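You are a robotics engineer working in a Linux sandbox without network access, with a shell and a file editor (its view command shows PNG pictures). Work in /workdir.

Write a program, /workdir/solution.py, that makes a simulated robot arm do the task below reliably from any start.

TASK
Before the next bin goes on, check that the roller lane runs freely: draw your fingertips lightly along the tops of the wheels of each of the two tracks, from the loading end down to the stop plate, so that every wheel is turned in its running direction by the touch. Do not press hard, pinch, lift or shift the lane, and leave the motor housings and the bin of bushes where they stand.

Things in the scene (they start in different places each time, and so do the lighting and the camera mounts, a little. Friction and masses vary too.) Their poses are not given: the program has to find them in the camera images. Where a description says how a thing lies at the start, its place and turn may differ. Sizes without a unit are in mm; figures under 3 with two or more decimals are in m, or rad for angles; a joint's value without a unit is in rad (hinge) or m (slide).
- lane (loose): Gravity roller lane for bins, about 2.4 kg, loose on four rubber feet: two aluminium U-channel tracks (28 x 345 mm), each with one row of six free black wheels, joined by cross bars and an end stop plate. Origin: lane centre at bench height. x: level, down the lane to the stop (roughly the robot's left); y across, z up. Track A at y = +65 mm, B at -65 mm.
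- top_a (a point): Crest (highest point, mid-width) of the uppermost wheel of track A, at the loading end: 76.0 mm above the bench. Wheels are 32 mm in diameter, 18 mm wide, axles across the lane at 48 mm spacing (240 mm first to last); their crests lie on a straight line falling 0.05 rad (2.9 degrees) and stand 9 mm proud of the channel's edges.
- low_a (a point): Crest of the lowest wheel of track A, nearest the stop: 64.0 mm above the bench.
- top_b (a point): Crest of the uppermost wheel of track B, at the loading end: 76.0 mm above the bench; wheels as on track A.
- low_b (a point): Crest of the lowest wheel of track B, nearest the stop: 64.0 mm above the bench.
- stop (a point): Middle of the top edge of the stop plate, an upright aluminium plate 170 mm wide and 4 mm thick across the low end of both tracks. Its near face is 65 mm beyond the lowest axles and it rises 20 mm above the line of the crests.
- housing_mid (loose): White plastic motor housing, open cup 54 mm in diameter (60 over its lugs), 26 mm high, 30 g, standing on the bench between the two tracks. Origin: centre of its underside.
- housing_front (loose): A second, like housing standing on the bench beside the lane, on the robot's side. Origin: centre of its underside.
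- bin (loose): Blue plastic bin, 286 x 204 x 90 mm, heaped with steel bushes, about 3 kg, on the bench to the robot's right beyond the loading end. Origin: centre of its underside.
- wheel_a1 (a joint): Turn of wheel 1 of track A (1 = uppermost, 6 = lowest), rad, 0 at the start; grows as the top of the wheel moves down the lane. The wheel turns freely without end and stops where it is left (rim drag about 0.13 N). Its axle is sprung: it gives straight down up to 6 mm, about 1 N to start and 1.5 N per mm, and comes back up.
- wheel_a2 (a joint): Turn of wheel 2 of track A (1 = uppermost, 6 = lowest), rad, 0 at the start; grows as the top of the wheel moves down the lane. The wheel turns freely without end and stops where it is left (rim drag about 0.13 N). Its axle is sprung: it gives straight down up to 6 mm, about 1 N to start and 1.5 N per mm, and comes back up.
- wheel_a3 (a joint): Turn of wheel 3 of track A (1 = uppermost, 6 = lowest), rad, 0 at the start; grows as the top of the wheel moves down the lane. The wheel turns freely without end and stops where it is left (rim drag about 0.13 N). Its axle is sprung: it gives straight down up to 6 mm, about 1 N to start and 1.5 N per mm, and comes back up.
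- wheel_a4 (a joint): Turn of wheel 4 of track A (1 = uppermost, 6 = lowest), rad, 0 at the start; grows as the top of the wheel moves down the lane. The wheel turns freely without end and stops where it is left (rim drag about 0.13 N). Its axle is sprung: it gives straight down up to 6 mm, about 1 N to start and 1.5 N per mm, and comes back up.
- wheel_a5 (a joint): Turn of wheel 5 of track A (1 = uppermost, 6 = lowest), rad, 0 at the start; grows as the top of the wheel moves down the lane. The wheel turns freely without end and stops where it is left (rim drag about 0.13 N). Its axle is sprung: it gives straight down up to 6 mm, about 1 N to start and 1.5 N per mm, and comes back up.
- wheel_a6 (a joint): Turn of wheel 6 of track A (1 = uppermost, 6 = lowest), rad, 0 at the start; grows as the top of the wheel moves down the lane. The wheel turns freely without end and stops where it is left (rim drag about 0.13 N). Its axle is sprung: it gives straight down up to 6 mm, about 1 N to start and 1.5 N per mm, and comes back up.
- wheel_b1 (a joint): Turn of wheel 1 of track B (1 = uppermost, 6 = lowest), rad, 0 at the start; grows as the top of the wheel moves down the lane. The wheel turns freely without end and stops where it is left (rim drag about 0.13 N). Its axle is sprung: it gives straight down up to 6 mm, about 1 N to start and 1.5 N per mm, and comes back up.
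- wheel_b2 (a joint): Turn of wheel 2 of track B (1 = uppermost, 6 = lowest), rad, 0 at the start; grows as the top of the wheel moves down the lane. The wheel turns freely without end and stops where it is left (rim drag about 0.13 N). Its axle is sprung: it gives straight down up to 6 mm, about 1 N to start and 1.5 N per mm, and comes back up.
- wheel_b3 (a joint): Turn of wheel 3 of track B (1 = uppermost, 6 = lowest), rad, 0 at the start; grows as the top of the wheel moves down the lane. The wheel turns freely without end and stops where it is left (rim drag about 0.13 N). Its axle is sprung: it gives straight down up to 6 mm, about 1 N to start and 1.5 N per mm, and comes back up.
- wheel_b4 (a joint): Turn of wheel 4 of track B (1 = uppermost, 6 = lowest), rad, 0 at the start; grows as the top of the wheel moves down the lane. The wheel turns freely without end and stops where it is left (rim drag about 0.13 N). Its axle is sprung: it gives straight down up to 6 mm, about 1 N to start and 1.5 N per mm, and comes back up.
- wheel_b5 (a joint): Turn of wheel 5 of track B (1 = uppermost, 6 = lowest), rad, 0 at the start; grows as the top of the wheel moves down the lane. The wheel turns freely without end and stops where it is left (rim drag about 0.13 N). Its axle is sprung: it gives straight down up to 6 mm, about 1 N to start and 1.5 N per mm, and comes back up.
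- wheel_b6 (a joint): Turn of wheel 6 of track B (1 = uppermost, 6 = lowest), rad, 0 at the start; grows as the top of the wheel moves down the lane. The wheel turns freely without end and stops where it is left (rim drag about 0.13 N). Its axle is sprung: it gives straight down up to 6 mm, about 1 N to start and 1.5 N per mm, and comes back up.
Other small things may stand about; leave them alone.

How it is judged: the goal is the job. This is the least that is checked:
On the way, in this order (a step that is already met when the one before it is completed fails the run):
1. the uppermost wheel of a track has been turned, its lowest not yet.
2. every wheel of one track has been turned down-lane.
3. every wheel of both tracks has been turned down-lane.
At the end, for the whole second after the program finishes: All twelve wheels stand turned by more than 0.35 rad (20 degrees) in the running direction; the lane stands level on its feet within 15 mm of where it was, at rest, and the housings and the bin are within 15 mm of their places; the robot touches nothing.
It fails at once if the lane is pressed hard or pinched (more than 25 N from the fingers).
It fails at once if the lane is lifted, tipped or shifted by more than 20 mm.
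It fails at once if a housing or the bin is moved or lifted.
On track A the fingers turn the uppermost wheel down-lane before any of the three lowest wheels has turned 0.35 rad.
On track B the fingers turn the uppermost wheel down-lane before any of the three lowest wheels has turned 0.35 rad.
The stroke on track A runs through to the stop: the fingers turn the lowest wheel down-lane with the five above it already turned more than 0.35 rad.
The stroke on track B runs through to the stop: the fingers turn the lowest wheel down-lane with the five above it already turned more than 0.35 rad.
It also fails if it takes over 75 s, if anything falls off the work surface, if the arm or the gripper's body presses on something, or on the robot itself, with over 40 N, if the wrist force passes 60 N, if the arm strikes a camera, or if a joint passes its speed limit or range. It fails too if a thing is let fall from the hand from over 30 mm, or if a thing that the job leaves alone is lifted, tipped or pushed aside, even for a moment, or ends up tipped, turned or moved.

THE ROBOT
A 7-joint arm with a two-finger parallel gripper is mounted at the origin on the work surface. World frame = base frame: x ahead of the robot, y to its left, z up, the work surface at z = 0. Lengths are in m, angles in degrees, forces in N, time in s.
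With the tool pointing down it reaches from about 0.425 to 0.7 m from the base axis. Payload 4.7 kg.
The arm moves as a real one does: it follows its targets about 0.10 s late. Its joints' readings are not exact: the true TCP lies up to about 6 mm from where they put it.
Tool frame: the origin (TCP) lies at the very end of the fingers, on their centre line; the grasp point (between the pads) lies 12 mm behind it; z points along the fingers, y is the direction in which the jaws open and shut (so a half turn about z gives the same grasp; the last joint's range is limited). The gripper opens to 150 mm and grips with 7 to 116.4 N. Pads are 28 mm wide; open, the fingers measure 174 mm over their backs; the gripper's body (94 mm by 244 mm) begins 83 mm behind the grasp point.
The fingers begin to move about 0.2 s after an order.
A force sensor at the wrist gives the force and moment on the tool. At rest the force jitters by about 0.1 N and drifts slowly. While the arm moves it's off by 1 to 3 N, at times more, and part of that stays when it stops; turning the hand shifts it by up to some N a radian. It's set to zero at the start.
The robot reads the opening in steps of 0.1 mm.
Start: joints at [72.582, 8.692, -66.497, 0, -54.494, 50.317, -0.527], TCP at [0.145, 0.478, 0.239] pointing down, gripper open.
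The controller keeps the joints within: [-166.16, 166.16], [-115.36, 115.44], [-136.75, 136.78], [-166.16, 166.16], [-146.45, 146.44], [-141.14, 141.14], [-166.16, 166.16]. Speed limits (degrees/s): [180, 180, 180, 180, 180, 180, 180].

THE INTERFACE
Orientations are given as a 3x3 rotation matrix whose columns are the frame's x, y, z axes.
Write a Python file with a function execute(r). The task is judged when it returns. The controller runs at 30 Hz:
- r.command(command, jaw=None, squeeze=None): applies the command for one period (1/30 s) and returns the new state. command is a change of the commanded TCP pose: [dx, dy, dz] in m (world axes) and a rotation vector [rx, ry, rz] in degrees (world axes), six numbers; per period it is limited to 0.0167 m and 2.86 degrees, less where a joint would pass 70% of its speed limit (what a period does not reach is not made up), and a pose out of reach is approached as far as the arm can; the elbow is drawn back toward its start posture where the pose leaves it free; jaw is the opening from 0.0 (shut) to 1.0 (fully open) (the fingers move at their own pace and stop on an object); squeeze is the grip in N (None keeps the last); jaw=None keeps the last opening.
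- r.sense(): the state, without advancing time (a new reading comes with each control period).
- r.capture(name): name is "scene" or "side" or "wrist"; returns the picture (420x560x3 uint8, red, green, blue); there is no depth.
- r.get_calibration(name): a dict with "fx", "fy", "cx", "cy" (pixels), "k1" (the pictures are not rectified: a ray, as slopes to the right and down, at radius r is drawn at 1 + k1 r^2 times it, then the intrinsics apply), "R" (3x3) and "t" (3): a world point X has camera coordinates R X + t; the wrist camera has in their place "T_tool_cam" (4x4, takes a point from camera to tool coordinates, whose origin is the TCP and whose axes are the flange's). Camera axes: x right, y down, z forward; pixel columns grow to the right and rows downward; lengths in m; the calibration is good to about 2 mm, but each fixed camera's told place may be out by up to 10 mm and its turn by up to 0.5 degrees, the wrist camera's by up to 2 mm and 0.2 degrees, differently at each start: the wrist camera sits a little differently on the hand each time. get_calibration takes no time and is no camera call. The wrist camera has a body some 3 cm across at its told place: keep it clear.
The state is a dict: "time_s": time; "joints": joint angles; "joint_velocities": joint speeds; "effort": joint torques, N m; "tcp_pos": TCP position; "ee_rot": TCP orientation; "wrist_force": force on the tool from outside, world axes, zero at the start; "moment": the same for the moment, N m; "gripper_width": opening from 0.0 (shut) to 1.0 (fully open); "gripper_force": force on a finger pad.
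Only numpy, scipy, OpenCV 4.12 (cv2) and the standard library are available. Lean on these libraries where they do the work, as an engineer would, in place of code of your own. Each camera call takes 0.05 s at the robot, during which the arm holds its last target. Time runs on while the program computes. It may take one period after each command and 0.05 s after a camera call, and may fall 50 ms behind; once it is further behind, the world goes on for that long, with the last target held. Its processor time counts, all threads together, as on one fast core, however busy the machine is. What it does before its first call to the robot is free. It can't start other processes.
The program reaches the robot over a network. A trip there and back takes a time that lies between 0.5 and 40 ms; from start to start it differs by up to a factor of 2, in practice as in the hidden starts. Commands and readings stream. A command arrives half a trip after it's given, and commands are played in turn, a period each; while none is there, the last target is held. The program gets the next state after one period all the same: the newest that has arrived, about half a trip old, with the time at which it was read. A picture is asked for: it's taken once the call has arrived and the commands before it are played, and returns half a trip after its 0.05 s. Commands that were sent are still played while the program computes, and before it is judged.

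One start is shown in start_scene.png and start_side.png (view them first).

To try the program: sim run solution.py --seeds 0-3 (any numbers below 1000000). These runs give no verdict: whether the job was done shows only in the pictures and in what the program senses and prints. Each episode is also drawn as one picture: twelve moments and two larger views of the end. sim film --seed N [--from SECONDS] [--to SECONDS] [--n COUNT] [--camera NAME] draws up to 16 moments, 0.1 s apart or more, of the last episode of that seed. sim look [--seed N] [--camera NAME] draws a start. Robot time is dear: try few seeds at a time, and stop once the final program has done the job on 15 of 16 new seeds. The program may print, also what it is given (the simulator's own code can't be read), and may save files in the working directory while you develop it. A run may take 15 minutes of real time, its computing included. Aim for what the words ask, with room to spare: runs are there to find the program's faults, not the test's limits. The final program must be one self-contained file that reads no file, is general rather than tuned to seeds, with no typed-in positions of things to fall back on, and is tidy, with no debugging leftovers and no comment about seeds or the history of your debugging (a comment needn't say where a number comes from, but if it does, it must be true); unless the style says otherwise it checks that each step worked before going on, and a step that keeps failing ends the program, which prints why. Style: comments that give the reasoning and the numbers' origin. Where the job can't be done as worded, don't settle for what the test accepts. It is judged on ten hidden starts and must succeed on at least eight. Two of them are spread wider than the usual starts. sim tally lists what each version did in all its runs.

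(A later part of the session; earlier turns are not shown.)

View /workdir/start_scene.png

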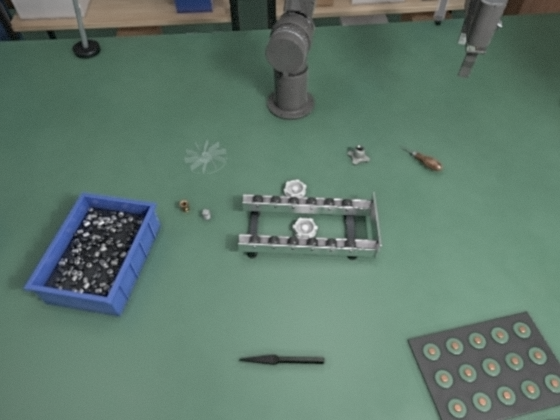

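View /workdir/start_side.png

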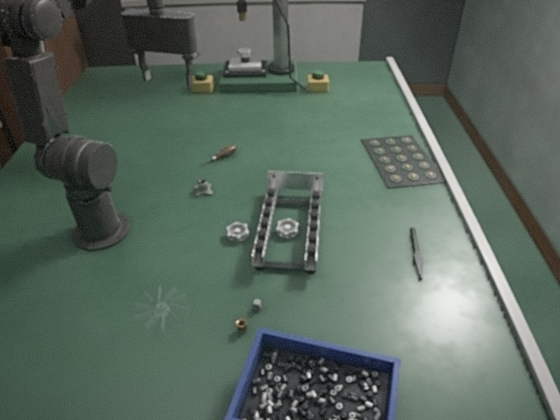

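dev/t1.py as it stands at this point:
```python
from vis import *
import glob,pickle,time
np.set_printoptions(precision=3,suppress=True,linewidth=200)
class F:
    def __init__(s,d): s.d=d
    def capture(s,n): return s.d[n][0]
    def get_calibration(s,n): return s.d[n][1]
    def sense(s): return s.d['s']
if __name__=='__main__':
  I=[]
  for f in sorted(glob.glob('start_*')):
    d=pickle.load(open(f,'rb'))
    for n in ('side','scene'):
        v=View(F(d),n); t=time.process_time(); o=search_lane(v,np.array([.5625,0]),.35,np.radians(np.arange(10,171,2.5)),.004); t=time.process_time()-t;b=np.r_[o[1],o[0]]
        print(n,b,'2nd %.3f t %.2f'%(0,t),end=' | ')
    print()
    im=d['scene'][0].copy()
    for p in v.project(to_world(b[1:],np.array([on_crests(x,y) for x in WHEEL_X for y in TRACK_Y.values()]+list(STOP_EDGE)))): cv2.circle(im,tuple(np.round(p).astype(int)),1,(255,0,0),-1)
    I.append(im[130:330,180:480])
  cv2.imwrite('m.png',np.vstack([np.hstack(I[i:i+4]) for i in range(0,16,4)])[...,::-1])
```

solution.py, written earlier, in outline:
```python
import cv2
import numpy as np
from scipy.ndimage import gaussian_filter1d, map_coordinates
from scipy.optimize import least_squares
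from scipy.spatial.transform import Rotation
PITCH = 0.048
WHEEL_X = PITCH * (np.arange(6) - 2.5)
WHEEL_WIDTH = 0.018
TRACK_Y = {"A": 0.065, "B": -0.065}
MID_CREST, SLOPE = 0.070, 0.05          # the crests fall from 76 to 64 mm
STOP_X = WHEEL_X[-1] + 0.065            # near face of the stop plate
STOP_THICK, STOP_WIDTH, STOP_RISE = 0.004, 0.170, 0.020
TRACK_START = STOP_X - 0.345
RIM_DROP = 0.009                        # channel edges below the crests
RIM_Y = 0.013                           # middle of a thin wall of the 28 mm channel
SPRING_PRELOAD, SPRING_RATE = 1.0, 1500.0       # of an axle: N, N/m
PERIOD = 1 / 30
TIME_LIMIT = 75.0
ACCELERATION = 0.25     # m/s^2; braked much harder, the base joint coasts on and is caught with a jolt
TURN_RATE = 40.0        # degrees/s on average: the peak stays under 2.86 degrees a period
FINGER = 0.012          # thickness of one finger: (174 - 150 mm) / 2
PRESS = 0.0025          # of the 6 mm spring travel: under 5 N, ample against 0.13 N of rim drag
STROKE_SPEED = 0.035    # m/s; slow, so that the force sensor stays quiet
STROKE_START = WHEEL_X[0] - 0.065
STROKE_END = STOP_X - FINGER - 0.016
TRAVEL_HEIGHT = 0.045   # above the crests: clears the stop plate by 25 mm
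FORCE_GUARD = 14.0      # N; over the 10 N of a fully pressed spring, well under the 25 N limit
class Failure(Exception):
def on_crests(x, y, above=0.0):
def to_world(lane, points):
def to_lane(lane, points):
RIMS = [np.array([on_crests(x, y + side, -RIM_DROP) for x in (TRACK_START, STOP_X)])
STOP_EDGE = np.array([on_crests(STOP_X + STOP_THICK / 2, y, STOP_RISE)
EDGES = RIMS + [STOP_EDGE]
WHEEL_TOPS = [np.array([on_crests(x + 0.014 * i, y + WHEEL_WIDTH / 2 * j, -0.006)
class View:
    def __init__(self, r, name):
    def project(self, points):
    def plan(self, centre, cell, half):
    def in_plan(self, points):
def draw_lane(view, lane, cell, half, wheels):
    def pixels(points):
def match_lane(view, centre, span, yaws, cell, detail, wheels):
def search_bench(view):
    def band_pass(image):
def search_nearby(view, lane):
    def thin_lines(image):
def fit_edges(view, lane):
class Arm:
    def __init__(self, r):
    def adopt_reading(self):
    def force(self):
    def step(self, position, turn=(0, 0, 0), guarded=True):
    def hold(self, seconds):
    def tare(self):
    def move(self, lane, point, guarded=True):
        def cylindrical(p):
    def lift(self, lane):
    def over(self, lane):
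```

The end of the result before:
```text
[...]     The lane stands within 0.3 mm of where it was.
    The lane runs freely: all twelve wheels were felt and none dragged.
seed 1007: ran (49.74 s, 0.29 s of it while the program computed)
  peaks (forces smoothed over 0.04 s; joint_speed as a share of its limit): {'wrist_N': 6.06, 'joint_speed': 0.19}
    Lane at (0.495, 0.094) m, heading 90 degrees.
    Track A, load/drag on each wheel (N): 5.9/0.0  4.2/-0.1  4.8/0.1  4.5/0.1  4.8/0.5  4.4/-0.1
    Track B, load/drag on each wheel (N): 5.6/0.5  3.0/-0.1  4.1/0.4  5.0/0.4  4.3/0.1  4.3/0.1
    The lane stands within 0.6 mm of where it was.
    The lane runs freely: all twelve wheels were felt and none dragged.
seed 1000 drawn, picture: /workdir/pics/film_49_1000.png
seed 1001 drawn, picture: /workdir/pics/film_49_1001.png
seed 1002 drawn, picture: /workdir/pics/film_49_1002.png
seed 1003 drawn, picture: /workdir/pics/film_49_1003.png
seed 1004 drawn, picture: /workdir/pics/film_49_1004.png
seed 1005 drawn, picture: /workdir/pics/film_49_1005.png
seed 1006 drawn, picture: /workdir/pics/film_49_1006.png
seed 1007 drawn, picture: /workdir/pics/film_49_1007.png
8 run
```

```bash
cd /workdir; sim run solution.py --seeds 1008-1015 | grep -v printed; sim film --seed 1002 --from 29 --to 47 --n 12 --camera side | tee dev/f.txt; cp $(grep -o '/workdir/pics/[^ ]*png' dev/f.txt) dev/m.png; sim tally
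```

View /workdir/pics/film_49_1002.png

View /workdir/dev/m.png

```text
seed 1008: ran (50.98 s, 0.26 s of it while the program computed)
  peaks (forces smoothed over 0.04 s; joint_speed as a share of its limit): {'wrist_N': 6.51, 'joint_speed': 0.21}
    Lane at (0.559, -0.016) m, heading 113 degrees.
    Track A, load/drag on each wheel (N): 5.1/0.2  5.6/0.5  5.6/0.5  5.3/0.3  5.2/0.2  4.6/0.5
    Track B, load/drag on each wheel (N): 5.2/0.2  5.7/0.2  5.2/0.4  5.4/-0.0  4.7/-0.2  5.7/-0.1
    The lane stands within 0.5 mm of where it was.
    The lane runs freely: all twelve wheels were felt and none dragged.
seed 1009: ran (49.58 s, 0.16 s of it while the program computed)
  peaks (forces smoothed over 0.04 s; joint_speed as a share of its limit): {'wrist_N': 6.03, 'joint_speed': 0.23}
    Lane at (0.481, -0.136) m, heading 64 degrees.
    Track A, load/drag on each wheel (N): 5.5/0.4  3.6/0.0  4.1/0.0  4.2/0.5  4.7/-0.0  4.8/0.4
    Track B, load/drag on each wheel (N): 5.0/0.5  3.5/-0.0  5.1/-0.2  5.3/0.3  4.8/0.3  4.7/0.4
    The lane stands within 0.1 mm of where it was.
    The lane runs freely: all twelve wheels were felt and none dragged.
seed 1010: ran (49.58 s, 0.19 s of it while the program computed)
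  peaks (forces smoothed over 0.04 s; joint_speed as a share of its limit): {'wrist_N': 7.53, 'joint_speed': 0.22}
    Lane at (0.503, -0.043) m, heading 83 degrees.
    Track A, load/drag on each wheel (N): 5.3/-0.0  5.4/0.1  5.1/-0.1  6.8/-0.0  4.6/0.2  4.0/0.1
    Track B, load/drag on each wheel (N): 5.9/0.1  4.5/0.4  4.7/0.3  6.8/0.4  4.4/-0.1  3.8/0.5
    The lane stands within 0.3 mm of where it was.
    The lane runs freely: all twelve wheels were felt and none dragged.
seed 1011: ran (50.03 s, 0.28 s of it while the program computed)
  peaks (forces smoothed over 0.04 s; joint_speed as a share of its limit): {'wrist_N': 6.86, 'joint_speed': 0.22}
    Lane at (0.566, -0.096) m, heading 75 degrees.
    Track A, load/drag on each wheel (N): 4.9/0.4  4.2/0.6  5.5/0.2  3.4/0.1  4.4/0.2  4.5/0.0
    Track B, load/drag on each wheel (N): 5.1/0.4  4.6/0.1  5.0/-0.0  3.7/0.2  4.5/0.2  4.4/-0.1
    The lane stands within 0.3 mm of where it was.
    The lane runs freely: all twelve wheels were felt and none dragged.
seed 1012: ran (50.53 s, 0.27 s of it while the program computed)
  peaks (forces smoothed over 0.04 s; joint_speed as a share of its limit): {'wrist_N': 5.93, 'joint_speed': 0.21}
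    Lane at (0.548, -0.003) m, heading 110 degrees.
    Track A, load/drag on each wheel (N): 5.6/0.2  5.7/0.1  4.9/0.1  5.4/-0.2  4.9/-0.2  4.6/-0.1
    Track B, load/drag on each wheel (N): 5.4/0.1  5.4/-0.3  5.3/0.3  4.3/0.4  4.5/0.2  5.0/0.1
    The lane stands within 0.8 mm of where it was.
    The lane runs freely: all twelve wheels were felt and none dragged.
seed 1013: ran (50.44 s, 0.26 s of it while the program computed)
  peaks (forces smoothed over 0.04 s; joint_speed as a share of its limit): {'wrist_N': 7.12, 'joint_speed': 0.2}
    Lane at (0.617, 0.042) m, heading 102 degrees.
    Track A, load/drag on each wheel (N): 5.0/0.5  4.8/0.3  5.2/0.2  4.7/-0.0  4.9/-0.1  6.4/0.4
    Track B, load/drag on each wheel (N): 5.3/0.4  4.9/0.1  4.5/0.1  4.7/-0.2  4.0/0.2  7.2/0.1
    The lane stands within 0.1 mm of where it was.
    The lane runs freely: all twelve wheels were felt and none dragged.
seed 1014: ran (50.15 s, 0.26 s of it while the program computed)
  peaks (forces smoothed over 0.04 s; joint_speed as a share of its limit): {'wrist_N': 6.36, 'joint_speed': 0.18}
    Lane at (0.531, 0.145) m, heading 111 degrees.
    Track A, load/drag on each wheel (N): 5.4/0.1  4.6/-0.0  4.6/0.2  4.5/0.1  3.0/0.2  4.2/-0.1
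    Track B, load/drag on each wheel (N): 5.1/0.1  4.9/0.3  5.3/0.4  4.7/0.3  3.2/-0.0  6.5/0.7
    The lane stands within 0.7 mm of where it was.
    The lane runs freely: all twelve wheels were felt and none dragged.
seed 1015: ran (50.14 s, 0.28 s of it while the program computed)
  peaks (forces smoothed over 0.04 s; joint_speed as a share of its limit): {'wrist_N': 6.03, 'joint_speed': 0.18}
    Lane at (0.584, 0.135) m, heading 107 degrees.
    Track A, load/drag on each wheel (N): 5.2/0.1  4.6/0.0  4.7/-0.0  4.7/0.4  4.6/-0.0  4.5/0.1
    Track B, load/drag on each wheel (N): 5.1/0.4  4.5/0.3  4.5/0.0  5.5/0.5  3.8/-0.0  4.8/0.2
    The lane stands within 0.2 mm of where it was.
    The lane runs freely: all twelve wheels were felt and none dragged.
seed 1008 drawn, picture: /workdir/pics/film_57_1008.png
seed 1009 drawn, picture: /workdir/pics/film_57_1009.png
seed 1010 drawn, picture: /workdir/pics/film_57_1010.png
seed 1011 drawn, picture: /workdir/pics/film_57_1011.png
seed 1012 drawn, picture: /workdir/pics/film_57_1012.png
seed 1013 drawn, picture: /workdir/pics/film_57_1013.png
seed 1014 drawn, picture: /workdir/pics/film_57_1014.png
seed 1015 drawn, picture: /workdir/pics/film_57_1015.png
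8 run
picture: /workdir/pics/part_0_1002.png
version 1, dev/p0.py: 1 runs, on seeds 0; peak wrist force 0 N, highest fall 0 mm, largest shift of a thing to be left alone 0 mm
version 2, dev/p1.py: 1 runs, on seeds 0; peak wrist force 2 N, highest fall 0 mm, largest shift of a thing to be left alone 0 mm
version 3, dev/p0.py: 15 runs, on seeds 1-15; peak wrist force 0 N, highest fall 0 mm, largest shift of a thing to be left alone 0 mm
version 4, dev/p2.py: 1 runs, on seeds 0; peak wrist force 14 N, highest fall 0 mm, largest shift of a thing to be left alone 0 mm
version 5, dev/s.py: 4 runs, on seeds 0-3; peak wrist force 5 N, highest fall 0 mm, largest shift of a thing to be left alone 0 mm
version 6, dev/s_look.py: 10 runs, on seeds 4-13; peak wrist force 3 N, highest fall 0 mm, largest shift of a thing to be left alone 0 mm
version 7, dev/s.py: 5 runs, on seeds 1-3,8,12; peak wrist force 7 N, highest fall 0 mm, largest shift of a thing to be left alone 0 mm
version 8, dev/s.py: 4 runs, on seeds 7-9,12; peak wrist force 7 N, highest fall 0 mm, largest shift of a thing to be left alone 0 mm
version 9, solution.py as it stands: 16 runs, on seeds 1000-1015; peak wrist force 8 N, highest fall 0 mm, largest shift of a thing to be left alone 0 mm
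```

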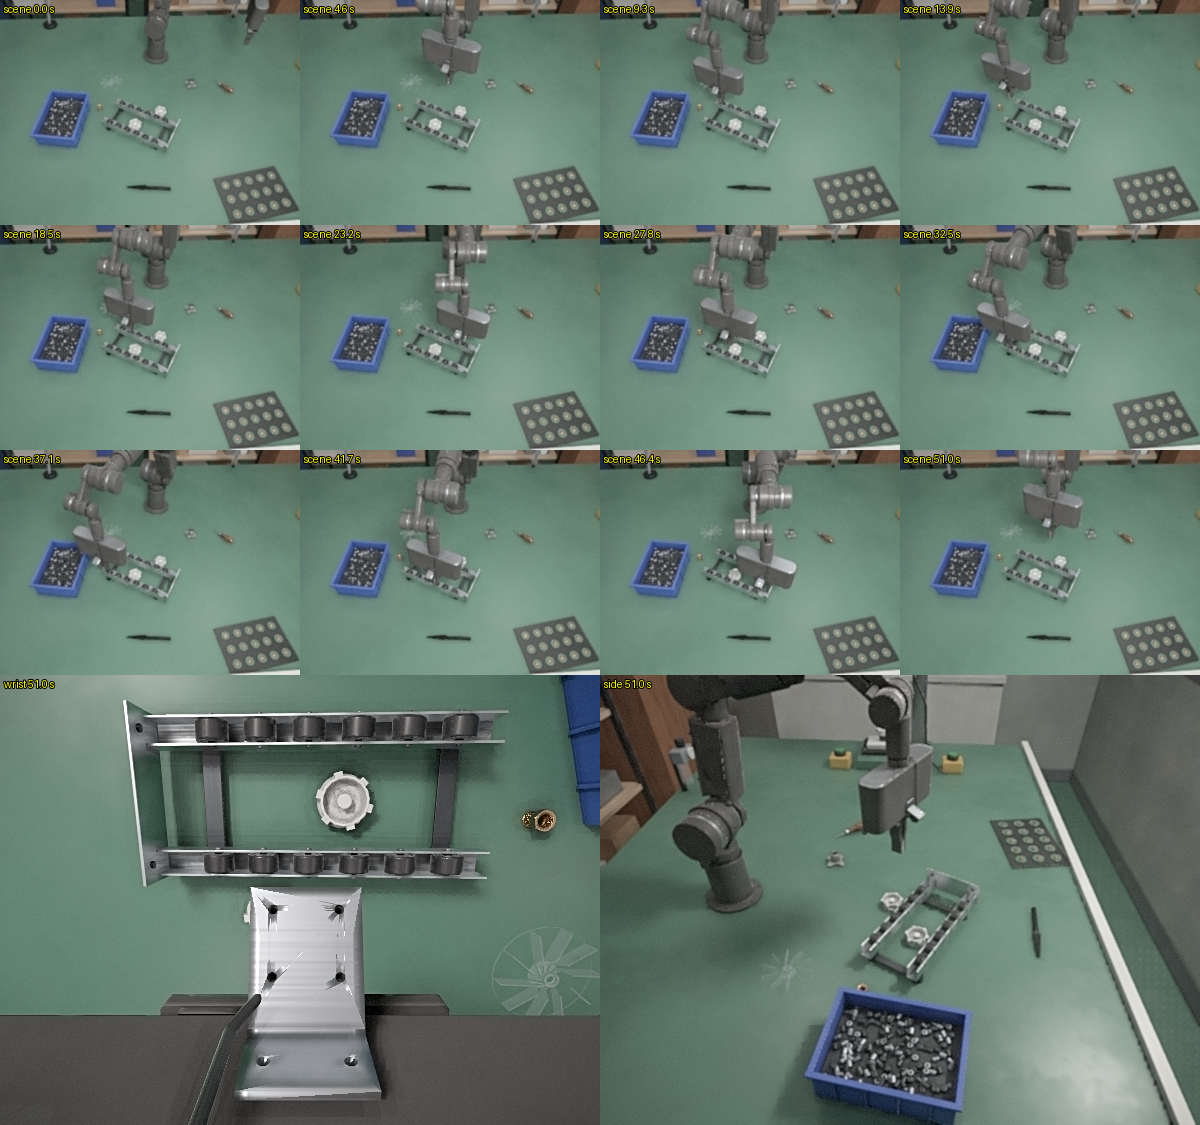

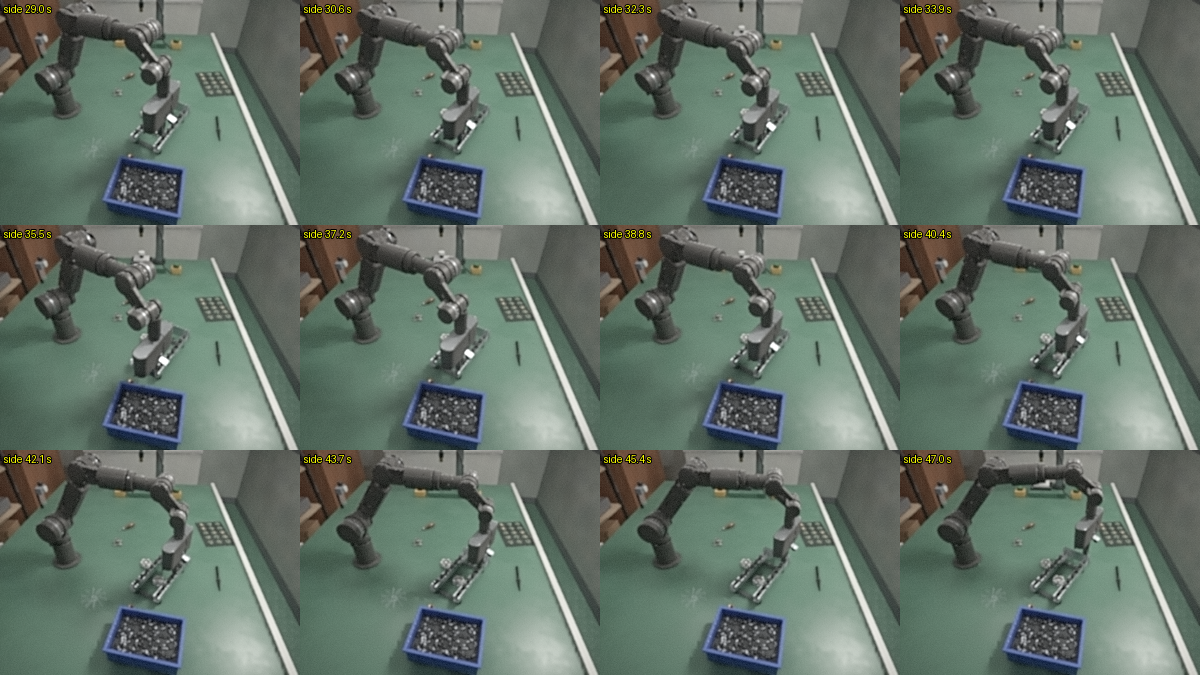

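```bash
cd /workdir/dev; for s in 1002 $(seq 2000 2059); do echo $s $(sim look --seed $s --camera scene | cut -d' ' -f2); done > looks.txt; python3 - <<'E'
import sys; sys.path.insert(0,'/workdir')
from t1 import F
from solution import *
import pickle,glob
cal=pickle.load(open(sorted(glob.glob('start_*'))[1],'rb'))['scene'][1]; o=[]
for l in open('looks.txt'):
    s,f=l.split(); im=cv2.imread(f)[...,::-1].copy(); v=View(F({'scene':(im,cal)}),'scene'); lane=search_bench(v)
    i=im.astype(int); v.image=((i[...,2]-np.maximum(i[...,0],i[...,1]))>25).astype(np.float32)
    yy,xx=np.nonzero(v.plan(lane[:2],.004,150)>.5); P=lane[:2]+.004*(np.c_[xx,yy]-150)
    st=to_world(lane,[on_crests(x,y) for x in (STROKE_START-FINGER,STROKE_END) for y in TRACK_Y.values()])[:,:2]
    g=min(np.linalg.norm(P-p,axis=1).min() for p in st[:2]) if len(P) else 1
    o.append((g,int(s),*lane[:2],np.degrees(lane[3]),np.hypot(*st.T).max()))
o=np.array(sorted(o)); print(o[:6]); print(o.min(0),o.max(0))
E
```

```text
[[   0.047 1002.       0.554   -0.148   62.5      0.686]
 [   0.054 2017.       0.603   -0.08    87.5      0.716]
 [   0.058 2024.       0.538   -0.104   87.5      0.668]
 [   0.071 2013.       0.538   -0.1     87.5      0.666]
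 [   0.089 2011.       0.607   -0.152   57.5      0.748]
 [   0.094 2057.       0.619   -0.148   82.5      0.745]]
[   0.047 1002.       0.51    -0.176   52.5      0.614] [   0.403 2059.       0.666    0.172  127.5      0.78 ]
```

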